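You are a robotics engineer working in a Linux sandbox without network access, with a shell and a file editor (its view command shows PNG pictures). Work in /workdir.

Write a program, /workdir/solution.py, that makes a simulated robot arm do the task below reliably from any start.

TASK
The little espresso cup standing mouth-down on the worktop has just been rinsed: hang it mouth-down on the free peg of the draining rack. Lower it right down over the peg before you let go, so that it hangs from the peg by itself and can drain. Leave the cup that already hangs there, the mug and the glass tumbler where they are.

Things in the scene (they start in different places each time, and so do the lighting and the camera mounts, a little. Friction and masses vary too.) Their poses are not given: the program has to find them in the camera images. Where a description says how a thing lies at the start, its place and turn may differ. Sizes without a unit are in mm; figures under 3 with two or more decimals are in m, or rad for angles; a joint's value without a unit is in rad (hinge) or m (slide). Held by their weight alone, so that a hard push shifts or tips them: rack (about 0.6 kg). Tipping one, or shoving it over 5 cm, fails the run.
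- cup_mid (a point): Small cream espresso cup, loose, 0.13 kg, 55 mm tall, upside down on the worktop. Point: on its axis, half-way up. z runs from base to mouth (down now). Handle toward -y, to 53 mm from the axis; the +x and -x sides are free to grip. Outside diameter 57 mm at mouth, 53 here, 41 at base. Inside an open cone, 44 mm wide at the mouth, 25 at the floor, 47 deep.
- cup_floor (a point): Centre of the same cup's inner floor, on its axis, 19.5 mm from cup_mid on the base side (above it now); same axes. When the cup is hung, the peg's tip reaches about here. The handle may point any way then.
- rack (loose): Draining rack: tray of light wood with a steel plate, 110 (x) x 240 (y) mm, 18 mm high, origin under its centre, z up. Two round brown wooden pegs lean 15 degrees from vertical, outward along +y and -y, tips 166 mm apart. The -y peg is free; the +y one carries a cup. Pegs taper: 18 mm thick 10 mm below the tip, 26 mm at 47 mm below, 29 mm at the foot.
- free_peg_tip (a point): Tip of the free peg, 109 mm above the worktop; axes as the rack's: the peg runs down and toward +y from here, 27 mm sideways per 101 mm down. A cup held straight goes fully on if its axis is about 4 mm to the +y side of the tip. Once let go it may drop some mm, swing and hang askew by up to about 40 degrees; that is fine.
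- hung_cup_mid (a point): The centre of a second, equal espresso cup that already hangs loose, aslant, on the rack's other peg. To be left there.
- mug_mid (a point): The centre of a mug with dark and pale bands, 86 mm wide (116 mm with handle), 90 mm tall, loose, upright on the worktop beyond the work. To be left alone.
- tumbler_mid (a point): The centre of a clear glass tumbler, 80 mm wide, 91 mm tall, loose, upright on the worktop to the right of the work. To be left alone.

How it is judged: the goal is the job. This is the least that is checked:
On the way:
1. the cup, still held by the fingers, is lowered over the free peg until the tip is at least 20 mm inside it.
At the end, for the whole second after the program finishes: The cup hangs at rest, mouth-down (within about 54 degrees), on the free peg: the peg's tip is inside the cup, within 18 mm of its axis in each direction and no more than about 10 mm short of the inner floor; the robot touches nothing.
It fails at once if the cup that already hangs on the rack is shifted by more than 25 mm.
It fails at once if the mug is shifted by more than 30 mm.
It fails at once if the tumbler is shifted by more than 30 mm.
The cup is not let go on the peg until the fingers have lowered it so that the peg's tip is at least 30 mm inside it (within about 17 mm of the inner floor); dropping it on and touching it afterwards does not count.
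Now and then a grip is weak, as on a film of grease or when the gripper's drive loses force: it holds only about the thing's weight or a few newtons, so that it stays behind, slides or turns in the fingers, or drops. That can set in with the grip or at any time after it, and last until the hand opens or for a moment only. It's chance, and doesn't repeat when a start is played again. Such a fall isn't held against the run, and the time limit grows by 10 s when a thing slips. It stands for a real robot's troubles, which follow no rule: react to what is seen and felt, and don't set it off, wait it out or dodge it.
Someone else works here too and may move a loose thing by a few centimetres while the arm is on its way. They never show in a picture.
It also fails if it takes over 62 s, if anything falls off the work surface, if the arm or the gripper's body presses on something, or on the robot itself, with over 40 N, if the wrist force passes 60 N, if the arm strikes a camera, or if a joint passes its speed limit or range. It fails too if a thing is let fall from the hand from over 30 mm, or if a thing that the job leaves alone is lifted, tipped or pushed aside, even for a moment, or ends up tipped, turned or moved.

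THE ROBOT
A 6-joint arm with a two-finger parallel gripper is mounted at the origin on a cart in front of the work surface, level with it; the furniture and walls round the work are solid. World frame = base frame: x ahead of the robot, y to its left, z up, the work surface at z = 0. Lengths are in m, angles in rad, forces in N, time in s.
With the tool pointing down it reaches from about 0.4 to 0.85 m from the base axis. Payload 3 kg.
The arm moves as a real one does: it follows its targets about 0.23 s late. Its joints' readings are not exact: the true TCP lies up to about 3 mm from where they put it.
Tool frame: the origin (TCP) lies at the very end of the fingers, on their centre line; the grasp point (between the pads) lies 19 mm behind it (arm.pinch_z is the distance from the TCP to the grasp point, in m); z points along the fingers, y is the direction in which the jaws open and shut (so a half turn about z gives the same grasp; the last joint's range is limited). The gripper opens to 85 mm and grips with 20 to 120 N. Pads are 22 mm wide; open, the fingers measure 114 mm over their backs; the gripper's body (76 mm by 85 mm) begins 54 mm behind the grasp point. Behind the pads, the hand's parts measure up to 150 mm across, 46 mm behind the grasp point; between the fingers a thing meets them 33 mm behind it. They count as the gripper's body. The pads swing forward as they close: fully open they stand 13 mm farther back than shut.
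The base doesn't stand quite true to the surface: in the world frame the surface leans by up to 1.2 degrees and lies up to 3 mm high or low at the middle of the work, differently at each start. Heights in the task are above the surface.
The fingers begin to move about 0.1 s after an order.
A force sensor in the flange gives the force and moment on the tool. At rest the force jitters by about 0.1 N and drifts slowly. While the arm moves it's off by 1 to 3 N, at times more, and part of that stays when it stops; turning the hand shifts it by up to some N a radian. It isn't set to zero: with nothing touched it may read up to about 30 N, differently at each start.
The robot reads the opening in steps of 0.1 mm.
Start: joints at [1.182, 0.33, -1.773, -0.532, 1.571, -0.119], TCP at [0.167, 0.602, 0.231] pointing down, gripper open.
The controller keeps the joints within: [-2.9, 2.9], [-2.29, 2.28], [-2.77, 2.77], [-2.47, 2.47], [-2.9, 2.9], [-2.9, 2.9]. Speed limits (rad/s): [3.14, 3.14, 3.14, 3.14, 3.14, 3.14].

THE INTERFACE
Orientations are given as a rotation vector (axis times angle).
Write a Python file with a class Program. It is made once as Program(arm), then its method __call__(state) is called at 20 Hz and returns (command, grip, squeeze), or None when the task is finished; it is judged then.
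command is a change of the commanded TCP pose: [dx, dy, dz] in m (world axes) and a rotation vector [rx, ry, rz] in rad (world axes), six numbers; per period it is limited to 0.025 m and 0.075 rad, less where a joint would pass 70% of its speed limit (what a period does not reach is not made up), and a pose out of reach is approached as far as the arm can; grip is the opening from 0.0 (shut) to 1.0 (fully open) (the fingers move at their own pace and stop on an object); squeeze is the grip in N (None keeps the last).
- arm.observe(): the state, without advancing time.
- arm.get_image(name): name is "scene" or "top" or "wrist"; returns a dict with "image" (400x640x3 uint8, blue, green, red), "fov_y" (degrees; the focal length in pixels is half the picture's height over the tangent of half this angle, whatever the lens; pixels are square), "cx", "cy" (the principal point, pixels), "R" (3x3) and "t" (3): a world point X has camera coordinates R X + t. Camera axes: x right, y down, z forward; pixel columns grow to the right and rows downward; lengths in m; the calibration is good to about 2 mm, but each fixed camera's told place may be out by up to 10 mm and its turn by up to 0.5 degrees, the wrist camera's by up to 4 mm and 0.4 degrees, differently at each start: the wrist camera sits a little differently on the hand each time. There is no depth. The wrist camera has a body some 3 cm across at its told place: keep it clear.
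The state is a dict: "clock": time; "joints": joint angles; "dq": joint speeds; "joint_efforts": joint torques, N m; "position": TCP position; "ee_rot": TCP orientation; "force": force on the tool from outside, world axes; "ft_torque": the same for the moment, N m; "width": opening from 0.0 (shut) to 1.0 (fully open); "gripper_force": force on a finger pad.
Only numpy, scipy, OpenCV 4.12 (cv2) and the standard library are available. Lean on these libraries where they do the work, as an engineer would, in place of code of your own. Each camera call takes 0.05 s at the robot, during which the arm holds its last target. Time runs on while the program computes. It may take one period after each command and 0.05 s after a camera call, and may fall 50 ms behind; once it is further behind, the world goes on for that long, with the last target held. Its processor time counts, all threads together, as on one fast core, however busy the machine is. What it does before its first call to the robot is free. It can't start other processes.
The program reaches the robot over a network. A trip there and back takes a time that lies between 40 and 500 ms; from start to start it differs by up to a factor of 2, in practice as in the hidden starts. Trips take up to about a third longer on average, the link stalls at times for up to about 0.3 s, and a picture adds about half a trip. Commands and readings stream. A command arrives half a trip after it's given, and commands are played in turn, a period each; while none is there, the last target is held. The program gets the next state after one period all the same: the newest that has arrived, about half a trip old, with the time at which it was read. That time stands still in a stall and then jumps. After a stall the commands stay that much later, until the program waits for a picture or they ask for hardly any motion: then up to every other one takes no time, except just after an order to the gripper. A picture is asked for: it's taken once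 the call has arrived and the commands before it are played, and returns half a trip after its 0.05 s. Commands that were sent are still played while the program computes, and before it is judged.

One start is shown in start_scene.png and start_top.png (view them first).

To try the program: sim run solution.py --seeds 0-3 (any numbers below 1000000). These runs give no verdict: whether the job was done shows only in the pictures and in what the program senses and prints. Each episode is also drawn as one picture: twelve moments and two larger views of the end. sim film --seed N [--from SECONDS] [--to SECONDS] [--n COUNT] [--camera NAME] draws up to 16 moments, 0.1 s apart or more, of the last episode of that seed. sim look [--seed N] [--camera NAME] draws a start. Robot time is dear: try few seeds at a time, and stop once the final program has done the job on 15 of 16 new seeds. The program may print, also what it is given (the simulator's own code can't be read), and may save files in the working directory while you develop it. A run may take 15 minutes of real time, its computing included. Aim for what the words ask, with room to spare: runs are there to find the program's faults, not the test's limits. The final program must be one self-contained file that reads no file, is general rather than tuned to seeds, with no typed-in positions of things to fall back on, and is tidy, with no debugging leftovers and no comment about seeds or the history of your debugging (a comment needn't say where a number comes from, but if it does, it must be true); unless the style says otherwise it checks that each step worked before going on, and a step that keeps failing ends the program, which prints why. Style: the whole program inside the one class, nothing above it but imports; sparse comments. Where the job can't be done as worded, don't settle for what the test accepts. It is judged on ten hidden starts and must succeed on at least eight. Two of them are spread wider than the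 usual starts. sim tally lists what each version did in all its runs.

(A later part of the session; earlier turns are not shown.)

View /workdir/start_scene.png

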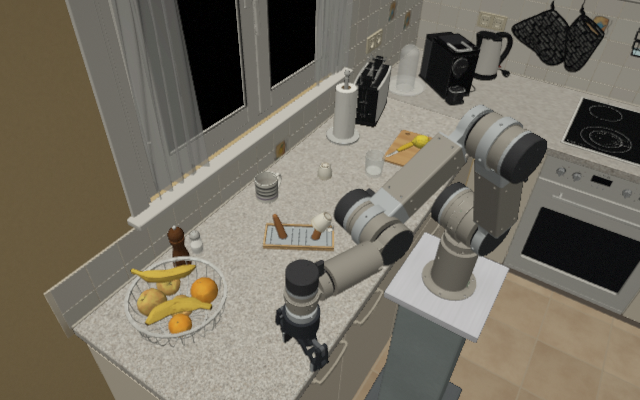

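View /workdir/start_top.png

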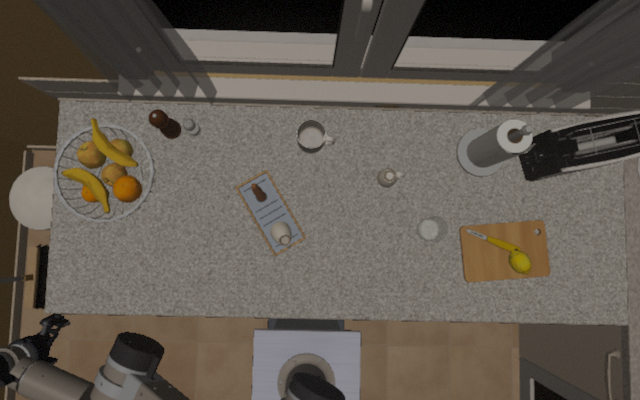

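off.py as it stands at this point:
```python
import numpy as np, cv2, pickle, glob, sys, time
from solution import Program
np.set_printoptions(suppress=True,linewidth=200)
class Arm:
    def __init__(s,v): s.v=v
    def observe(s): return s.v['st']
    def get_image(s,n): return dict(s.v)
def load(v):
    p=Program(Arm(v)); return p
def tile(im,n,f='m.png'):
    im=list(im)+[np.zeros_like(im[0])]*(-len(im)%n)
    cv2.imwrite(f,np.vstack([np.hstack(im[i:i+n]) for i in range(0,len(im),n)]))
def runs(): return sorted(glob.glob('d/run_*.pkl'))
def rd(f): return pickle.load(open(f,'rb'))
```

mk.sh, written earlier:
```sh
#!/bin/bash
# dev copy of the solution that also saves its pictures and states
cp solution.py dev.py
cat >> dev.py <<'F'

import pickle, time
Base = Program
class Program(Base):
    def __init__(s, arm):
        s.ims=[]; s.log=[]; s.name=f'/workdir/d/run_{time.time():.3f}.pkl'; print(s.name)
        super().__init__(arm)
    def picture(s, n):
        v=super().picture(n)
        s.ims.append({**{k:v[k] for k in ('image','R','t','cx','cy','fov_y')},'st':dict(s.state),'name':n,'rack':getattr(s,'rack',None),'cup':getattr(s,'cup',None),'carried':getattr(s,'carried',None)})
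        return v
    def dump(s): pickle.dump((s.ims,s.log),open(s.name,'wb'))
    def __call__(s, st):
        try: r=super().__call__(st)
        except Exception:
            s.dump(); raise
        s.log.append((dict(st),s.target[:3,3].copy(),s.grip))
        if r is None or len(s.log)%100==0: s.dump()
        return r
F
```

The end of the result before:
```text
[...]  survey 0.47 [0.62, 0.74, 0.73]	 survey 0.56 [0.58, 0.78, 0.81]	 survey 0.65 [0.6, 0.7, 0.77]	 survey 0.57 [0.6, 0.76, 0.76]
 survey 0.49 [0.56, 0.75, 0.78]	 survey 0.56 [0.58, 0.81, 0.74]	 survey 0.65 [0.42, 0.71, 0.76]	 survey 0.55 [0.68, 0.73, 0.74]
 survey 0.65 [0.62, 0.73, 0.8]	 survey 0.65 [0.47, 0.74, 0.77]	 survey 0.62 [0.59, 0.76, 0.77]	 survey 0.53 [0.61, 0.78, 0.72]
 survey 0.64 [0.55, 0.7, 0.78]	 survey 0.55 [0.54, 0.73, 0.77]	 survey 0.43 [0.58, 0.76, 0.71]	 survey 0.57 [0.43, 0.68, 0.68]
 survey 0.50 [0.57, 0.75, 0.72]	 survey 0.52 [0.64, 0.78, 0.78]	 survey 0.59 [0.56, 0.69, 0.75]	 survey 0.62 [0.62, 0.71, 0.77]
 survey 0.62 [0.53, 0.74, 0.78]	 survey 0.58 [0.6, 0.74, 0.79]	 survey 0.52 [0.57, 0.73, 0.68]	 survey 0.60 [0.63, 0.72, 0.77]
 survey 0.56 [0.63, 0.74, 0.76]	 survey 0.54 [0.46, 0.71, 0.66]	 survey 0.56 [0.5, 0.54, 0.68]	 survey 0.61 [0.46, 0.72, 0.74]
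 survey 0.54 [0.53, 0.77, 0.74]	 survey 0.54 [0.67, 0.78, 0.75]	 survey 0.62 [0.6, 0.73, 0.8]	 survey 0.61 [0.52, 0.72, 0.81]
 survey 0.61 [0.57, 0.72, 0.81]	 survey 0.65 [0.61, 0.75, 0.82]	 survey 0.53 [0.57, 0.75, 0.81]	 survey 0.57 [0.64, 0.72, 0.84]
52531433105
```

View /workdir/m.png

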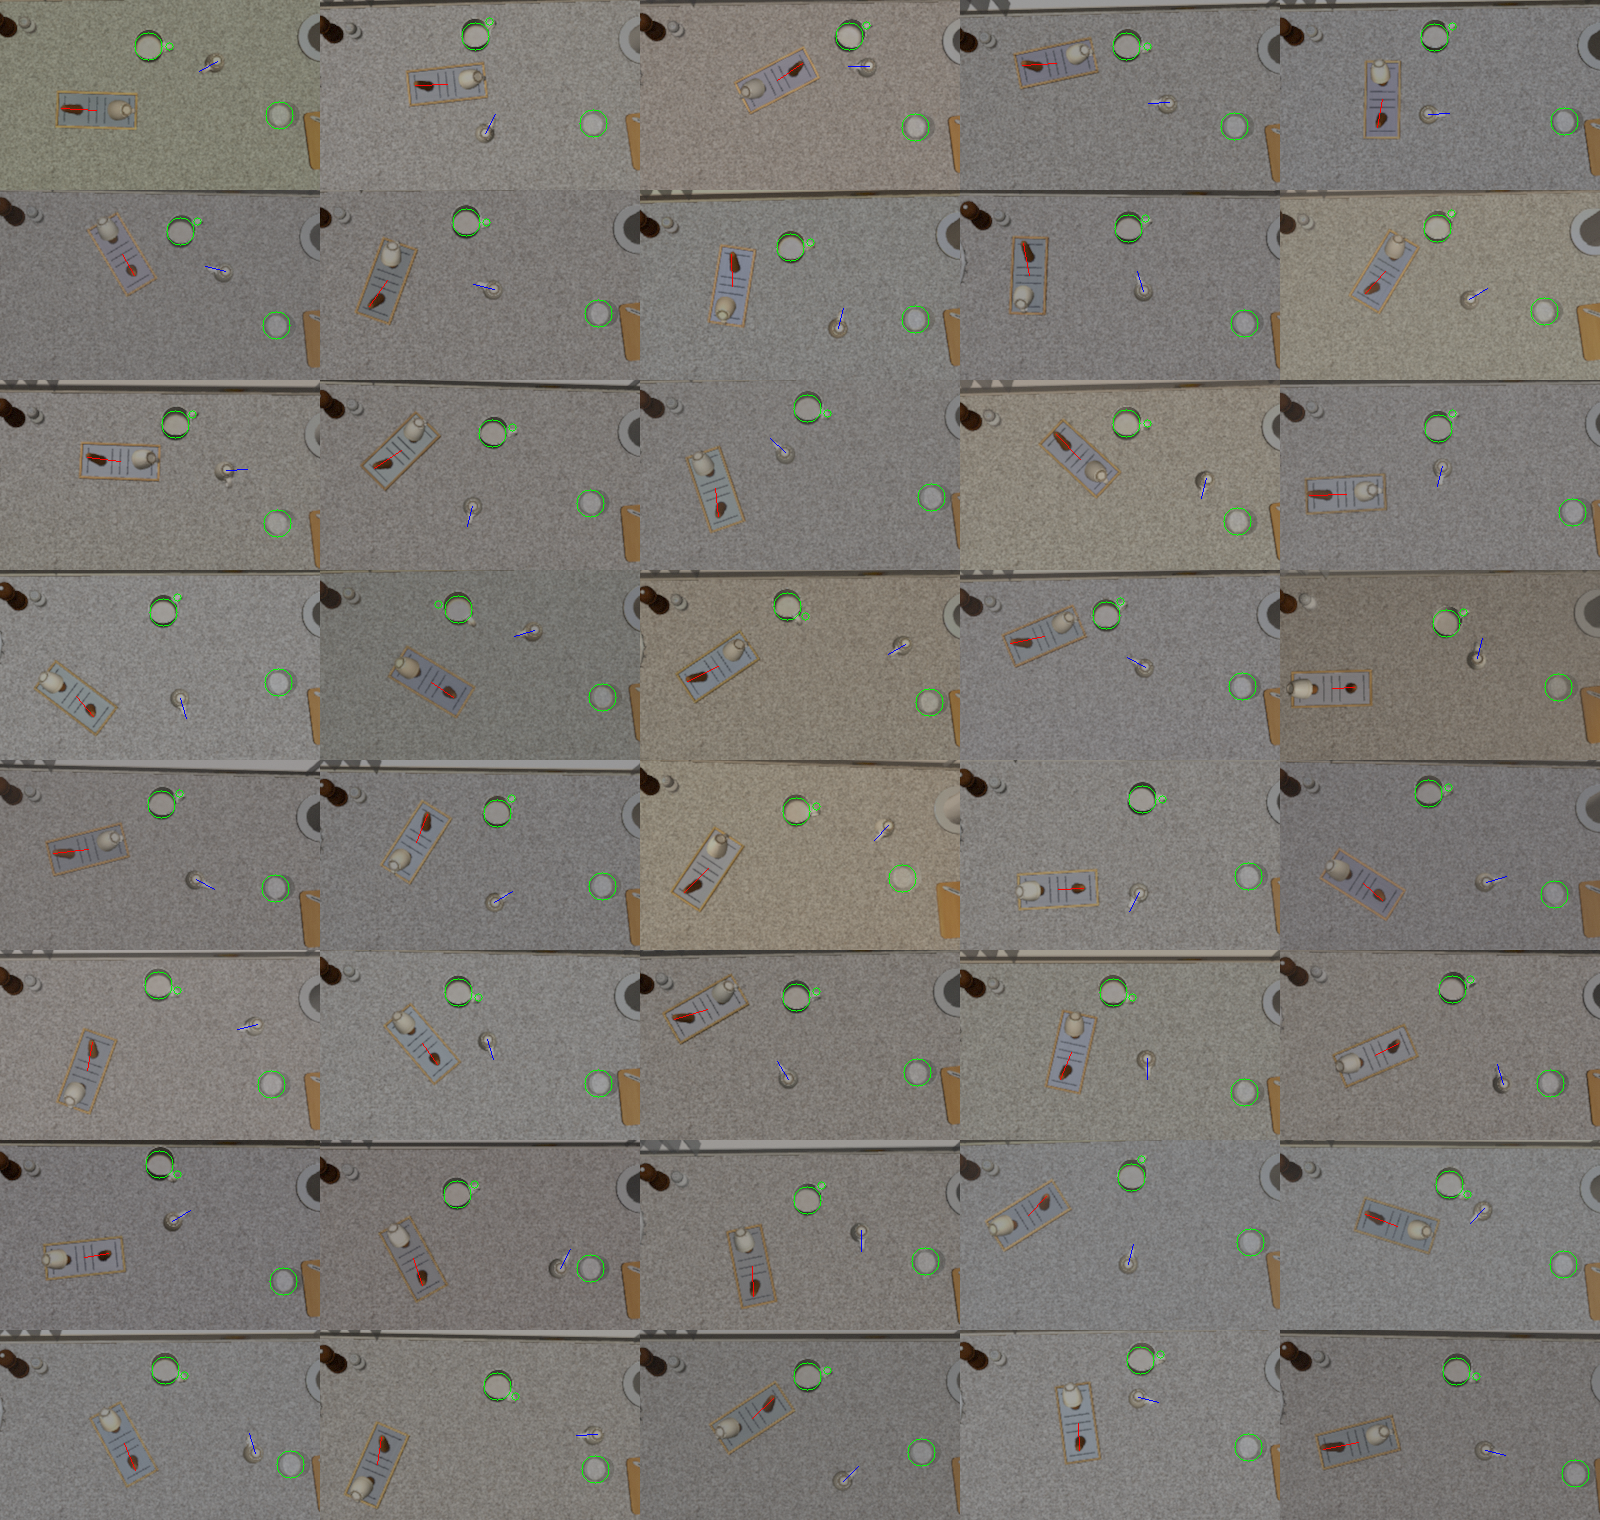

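```bash
cd /workdir; ./mk.sh; sim run dev.py --seeds 1-2; python3 -c "
from off import *
tile([v['image'] for f in runs()[-2:] for v in rd(f)[0][1:]],4)"
```

View /workdir/m.png

```text
seed 1: ran (28.4 s, 0.27 s of it while the program computed)
  peaks (forces smoothed over 0.04 s; joint_speed as a share of its limit): {'wrist_N': 6.59, 'joint_speed': 0.21}
  printed:
    /workdir/d/run_1799221272.142.pkl
      0.2 s: survey 0.66 [0.49, 0.71, 0.74]
      4.0 s: base 0.75 [1. 1.] [ 0.6287 -0.1924 -0.0018] [-0. -0.  1.]
      4.0 s: handle 0.08 -0.18
      6.0 s: base 0.84 [1. 1.] [ 0.6286 -0.1923 -0.0017] [ 0.001 -0.     1.   ]
      8.5 s: width 0.0526
      8.8 s: base 0.80 [0.98 0.98] [ 0.629  -0.1904 -0.0024] [ 0.025 -0.003  1.   ]
     13.6 s: base 0.80 [1.   0.98] [0.4926 0.2962 0.1569] [ 0.022 -0.017  1.   ]
     13.6 s: rack [1.   0.98 0.88] [0.5006 0.2457 0.1113] [0.017 0.005 1.   ] carried [-0.0014 -0.001   0.0137] [ 0.017 -0.022 -1.   ]
     15.3 s: base 0.81 [1.   0.98] [0.4997 0.2413 0.1271] [-0.003  0.     1.   ]
     15.3 s: rack [0.81 0.42 0.86] [0.4998 0.2456 0.1112] [0.012 0.002 1.   ] carried [-0.0018 -0.0009  0.0136] [ 0.018 -0.019 -1.   ]
     17.9 s: z [0.0002 0.0001 0.0091] f [-3.8 -1.4 -4.1] w 0.617
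     18.8 s: z [0.0002 0.0001 0.0066] f [-3.8 -2.6 -4.6] w 0.617
     19.6 s: z [0.0002 0.0001 0.0046] f [-3.3 -2.9 -4.7] w 0.617
     20.5 s: z [0.0002 0.0001 0.0026] f [-3.7 -2.4 -5.1] w 0.617
     21.3 s: z [0.0002 0.0001 0.0006] f [-3.2 -2.6 -4.6] w 0.617
     22.2 s: z [ 0.      0.     -0.0015] f [-3.9 -2.1 -5. ] w 0.617
     23.0 s: z [ 0.0003  0.0004 -0.0031] f [-5.2 -1.6  3.5] w 0.617
     23.4 s: base 0.80 [1.   0.97] [0.5001 0.2409 0.0612] [-0.006 -0.011  1.   ]
     23.4 s: carried [-0.0018 -0.0011  0.0136] [ 0.029 -0.015 -0.999]
     27.0 s: the cup hangs on the peg
seed 2: ran (26.97 s, 0.29 s of it while the program computed)
  peaks (forces smoothed over 0.04 s; joint_speed as a share of its limit): {'wrist_N': 13.21, 'joint_speed': 0.38}; upsets: ['cup was moved 19 mm at 2.6 s']
  printed:
    /workdir/d/run_1799221272.744.pkl
      0.2 s: survey 0.58 [0.53, 0.7, 0.86]
      3.7 s: base 0.63 [1. 1.] [ 0.4463 -0.0375 -0.0022] [ 0. -0.  1.]
      3.7 s: handle -0.01 -0.21
      5.8 s: base 0.75 [1.   0.98] [ 0.4473 -0.0383 -0.0034] [-0. -0.  1.]
      8.7 s: width 0.0529
      9.0 s: base 0.70 [1.   0.92] [ 0.4496 -0.0367 -0.0036] [-0.008 -0.019  1.   ]
     12.6 s: base 0.68 [1.   0.97] [0.5847 0.1374 0.1579] [-0.02  -0.014  1.   ]
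     12.6 s: rack [0.55 1.   0.32] [0.5746 0.1627 0.1114] [-0.004 -0.005  1.   ] carried [-0.0006  0.0025  0.0129] [-0.011 -0.021 -1.   ]
     14.0 s: base 0.65 [1.   0.88] [0.5753 0.1582 0.1269] [0.004 0.001 1.   ]
     14.0 s: rack [0.55 0.18 0.32] [0.5751 0.1628 0.1117] [-0.001 -0.005  1.   ] carried [-0.0006  0.0024  0.013 ] [-0.009 -0.017 -1.   ]
     16.6 s: z [-0.      0.0006  0.0091] f [  0.2  -2.4 -11.7] w 0.621
     17.4 s: z [-0.0001  0.0009  0.0066] f [ -0.6  -2.4 -12.6] w 0.621
     18.3 s: z [-0.0001  0.0009  0.0046] f [ -0.2  -2.2 -11.5] w 0.621
     19.0 s: z [0.0001 0.0001 0.0027] f [ -0.   -1.4 -11.9] w 0.621
     20.0 s: z [0.0001 0.0001 0.0006] f [ -0.1  -2.  -12.1] w 0.621
     20.8 s: z [ 0.0002 -0.0002 -0.0014] f [ -0.2  -2.4 -12.3] w 0.621
     21.6 s: z [ 0.001  -0.     -0.0022] f [-3.2 -2.8  1.5] w 0.621
     22.0 s: base 0.60 [1.   0.97] [0.5763 0.158  0.0619] [-0.007 -0.002  1.   ]
     22.0 s: carried [-0.0006  0.0024  0.0133] [-0.009 -0.02  -1.   ]
     25.6 s: the cup hangs on the peg
seed 1 drawn, picture: /workdir/pics/film_4_1.png
seed 2 drawn, picture: /workdir/pics/film_4_2.png
2 run
```

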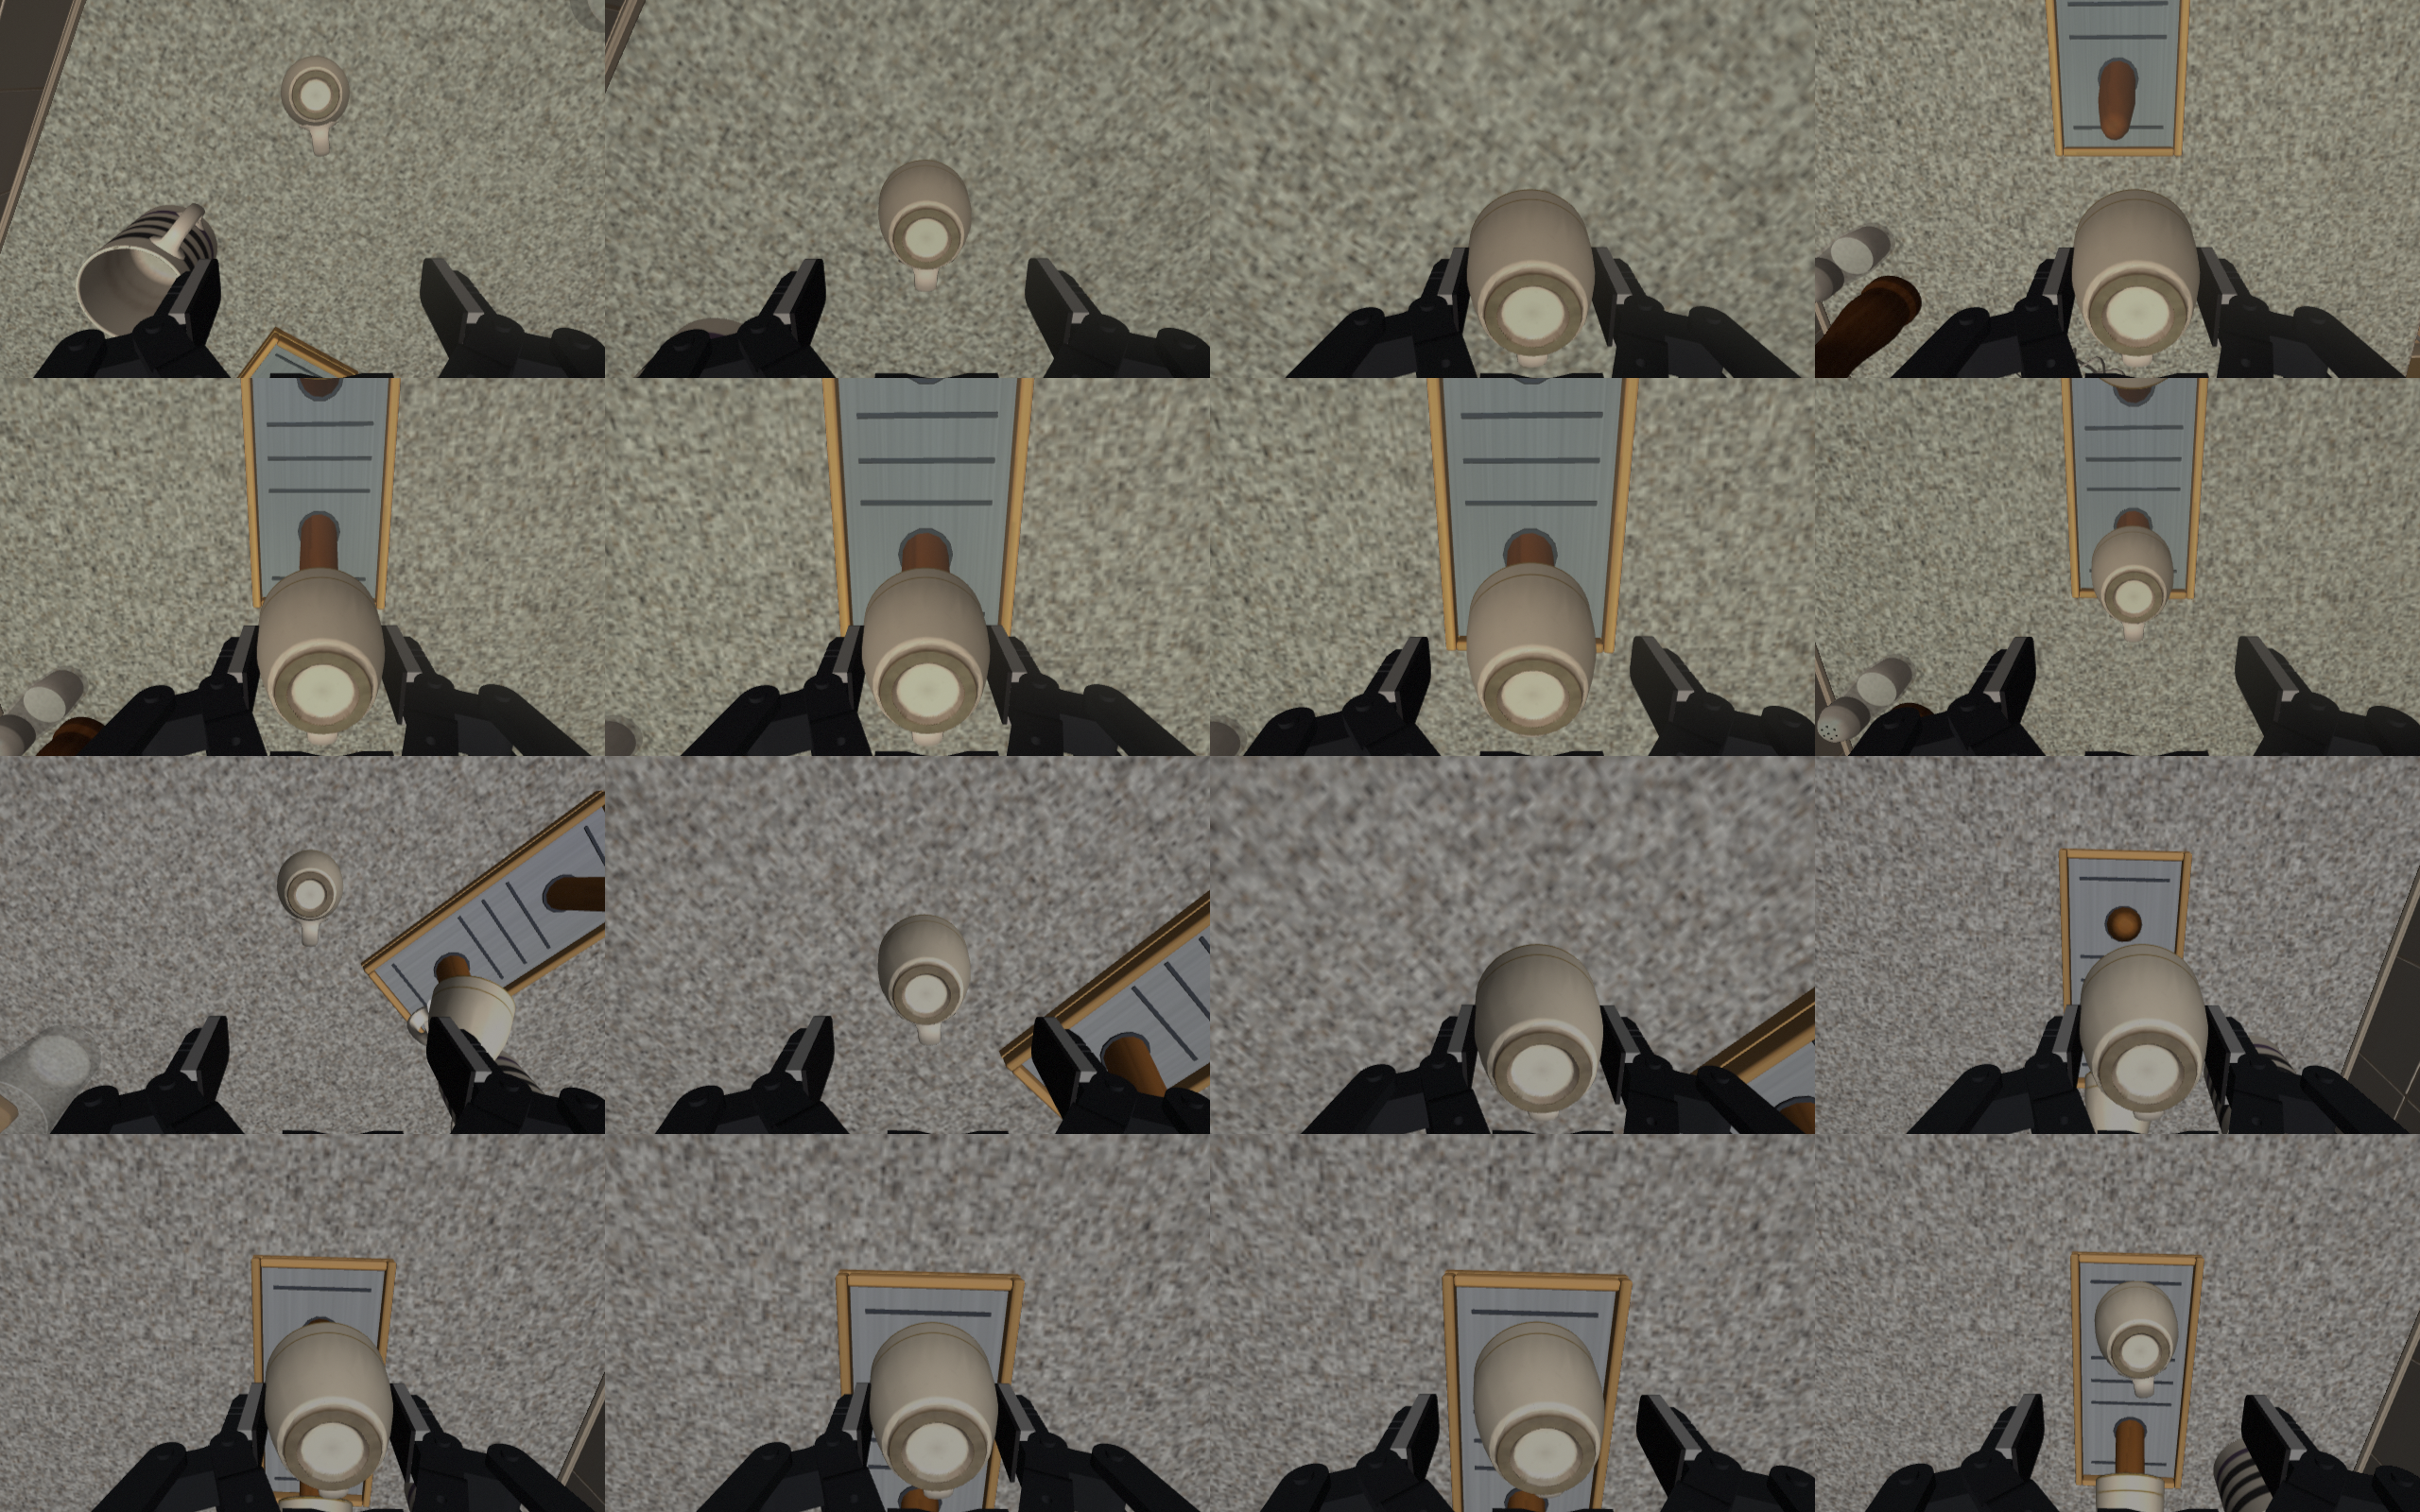

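View /workdir/pics/film_4_2.png

```bash
cd /workdir; sim run dev.py --seeds 3-8 | grep -v ' base \| z \['
```

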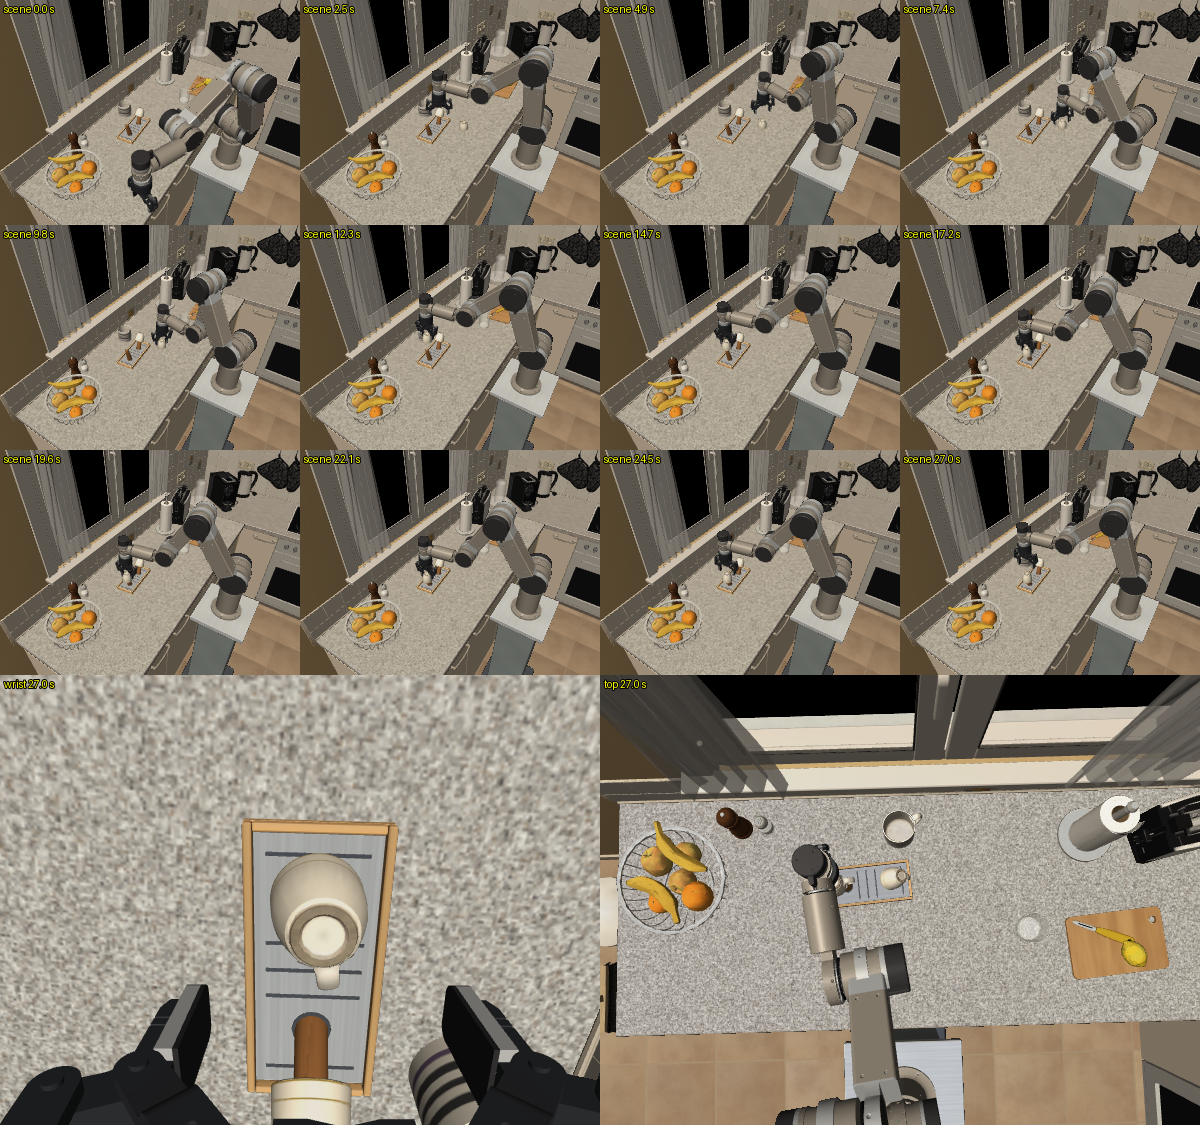

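```text
seed 3: ran (26.5 s, 0.42 s of it while the program computed)
  peaks (forces smoothed over 0.04 s; joint_speed as a share of its limit): {'wrist_N': 9.43, 'joint_speed': 0.3}; upsets: ['cup was moved 25 mm at 2.9 s']
  printed:
    /workdir/d/run_1799221388.547.pkl
      0.2 s: survey 0.68 [0.42, 0.78, 0.79]
      4.2 s: handle 0.06 -0.16
      8.6 s: width 0.0530
     12.2 s: rack [0.58 0.97 0.28] [ 0.6249 -0.017   0.1108] [-0.005 -0.006  1.   ] carried [-0.0027  0.0009  0.0137] [ 0.029  0.013 -0.999]
     13.7 s: rack [0.62 0.17 0.35] [ 0.6255 -0.0168  0.1111] [-0.002 -0.003  1.   ] carried [-0.0032  0.0009  0.0137] [ 0.029  0.014 -0.999]
     21.6 s: carried [-0.0028  0.001   0.0137] [ 0.023  0.013 -1.   ]
     25.1 s: the cup hangs on the peg
seed 4: ran (27.62 s, 0.41 s of it while the program computed)
  peaks (forces smoothed over 0.04 s; joint_speed as a share of its limit): {'wrist_N': 7.75, 'joint_speed': 0.2}
  printed:
    /workdir/d/run_1799221388.682.pkl
      0.2 s: survey 0.60 [0.58, 0.73, 0.78]
      3.9 s: handle 0.16 -0.18
      8.6 s: width 0.0533
     13.3 s: rack [0.99 0.94 0.89] [0.6628 0.2436 0.1081] [0.013 0.007 1.   ] carried [-0.0003  0.0024  0.013 ] [-0.004 -0.04  -0.999]
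     14.8 s: rack [0.82 0.44 0.84] [0.6625 0.2433 0.1077] [0.01  0.004 1.   ] carried [-0.0011  0.0023  0.0129] [-0.001 -0.038 -0.999]
     22.8 s: carried [-0.001   0.0023  0.0131] [-0.001 -0.037 -0.999]
     26.3 s: the cup hangs on the peg
seed 5: ran (27.29 s, 0.43 s of it while the program computed)
  peaks (forces smoothed over 0.04 s; joint_speed as a share of its limit): {'wrist_N': 11.06, 'joint_speed': 0.48}
  printed:
    /workdir/d/run_1799221388.709.pkl
      0.2 s: survey 0.57 [0.63, 0.73, 0.74]
      3.7 s: handle 0.16 -0.19
      8.5 s: width 0.0531
     12.6 s: rack [0.99 0.94 0.89] [0.4652 0.1552 0.1104] [ 0.001 -0.01   1.   ] carried [0.0002 0.0035 0.0128] [-0.014 -0.015 -1.   ]
     14.2 s: rack [0.84 0.44 0.84] [0.4656 0.1557 0.1103] [ 0.003 -0.007  1.   ] carried [-0.0001  0.0031  0.0127] [-0.016 -0.014 -1.   ]
     22.3 s: carried [0.0003 0.0031 0.0127] [-0.027 -0.013 -1.   ]
     25.9 s: the cup hangs on the peg
seed 6: ran (27.79 s, 0.46 s of it while the program computed)
  peaks (forces smoothed over 0.04 s; joint_speed as a share of its limit): {'wrist_N': 10.65, 'joint_speed': 0.34}
  printed:
    /workdir/d/run_1799221388.676.pkl
      0.2 s: survey 0.66 [0.58, 0.76, 0.83]
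      4.2 s: handle 0.16 -0.18
      8.6 s: width 0.0523
     13.2 s: rack [1.   1.   0.89] [0.5669 0.0492 0.1149] [ 0.016 -0.002  1.   ] carried [-0.0015  0.0035  0.0131] [ 0.007 -0.022 -1.   ]
     14.9 s: rack [0.82 0.45 0.86] [0.5667 0.0491 0.1147] [ 0.01  -0.002  1.   ] carried [-0.002   0.0032  0.013 ] [ 0.004 -0.021 -1.   ]
     22.9 s: carried [-0.0013  0.0029  0.0131] [-0.001 -0.016 -1.   ]
     26.4 s: the cup hangs on the peg
seed 7: ran (36.04 s, 0.42 s of it while the program computed)
  peaks (forces smoothed over 0.04 s; joint_speed as a share of its limit): {'wrist_N': 9.85, 'joint_speed': 0.23}
  printed:
    /workdir/d/run_1799221461.777.pkl
      0.2 s: survey 0.64 [0.6, 0.7, 0.78]
      4.0 s: handle 0.15 -0.22
      8.5 s: width 0.0526
      9.6 s: the cup slipped out of the fingers
     12.8 s: handle 0.17 -0.21
     17.3 s: width 0.0526
     21.6 s: rack [1.   1.   0.89] [0.4767 0.2647 0.1163] [-0.004 -0.009  1.   ] carried [-0.0026  0.0012  0.0138] [ 0.035 -0.026 -0.999]
     23.2 s: rack [0.81 0.38 0.8 ] [0.477  0.2649 0.1163] [-0.001 -0.006  1.   ] carried [-0.0027  0.0012  0.0136] [ 0.028 -0.026 -0.999]
     31.1 s: carried [-0.0023  0.0009  0.0138] [ 0.023 -0.019 -1.   ]
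     34.7 s: the cup hangs on the peg
seed 8: ran (27.97 s, 0.42 s of it while the program computed)
  peaks (forces smoothed over 0.04 s; joint_speed as a share of its limit): {'wrist_N': 8.95, 'joint_speed': 0.23}; upsets: ['cup was moved 16 mm at 3.2 s']
  printed:
    /workdir/d/run_1799221465.091.pkl
      0.2 s: survey 0.60 [0.62, 0.72, 0.79]
      4.2 s: handle 0.23 -0.20
      8.9 s: width 0.0527
     13.4 s: rack [0.63 0.48 0.32] [0.6441 0.1657 0.11  ] [0.012 0.007 1.   ] carried [-0.0007  0.0003  0.0132] [ 0.012 -0.008 -1.   ]
     14.9 s: rack [0.71 0.   0.28] [0.6442 0.1653 0.1103] [0.011 0.001 1.   ] carried [-0.0007 -0.      0.013 ] [ 0.009 -0.009 -1.   ]
     22.9 s: carried [-0.0006  0.0004  0.0132] [ 0.002 -0.015 -1.   ]
     26.6 s: the cup hangs on the peg
seed 3 drawn, picture: /workdir/pics/film_10_3.png
seed 4 drawn, picture: /workdir/pics/film_10_4.png
seed 5 drawn, picture: /workdir/pics/film_10_5.png
seed 6 drawn, picture: /workdir/pics/film_10_6.png
seed 7 drawn, picture: /workdir/pics/film_10_7.png
seed 8 drawn, picture: /workdir/pics/film_10_8.png
6 run
```

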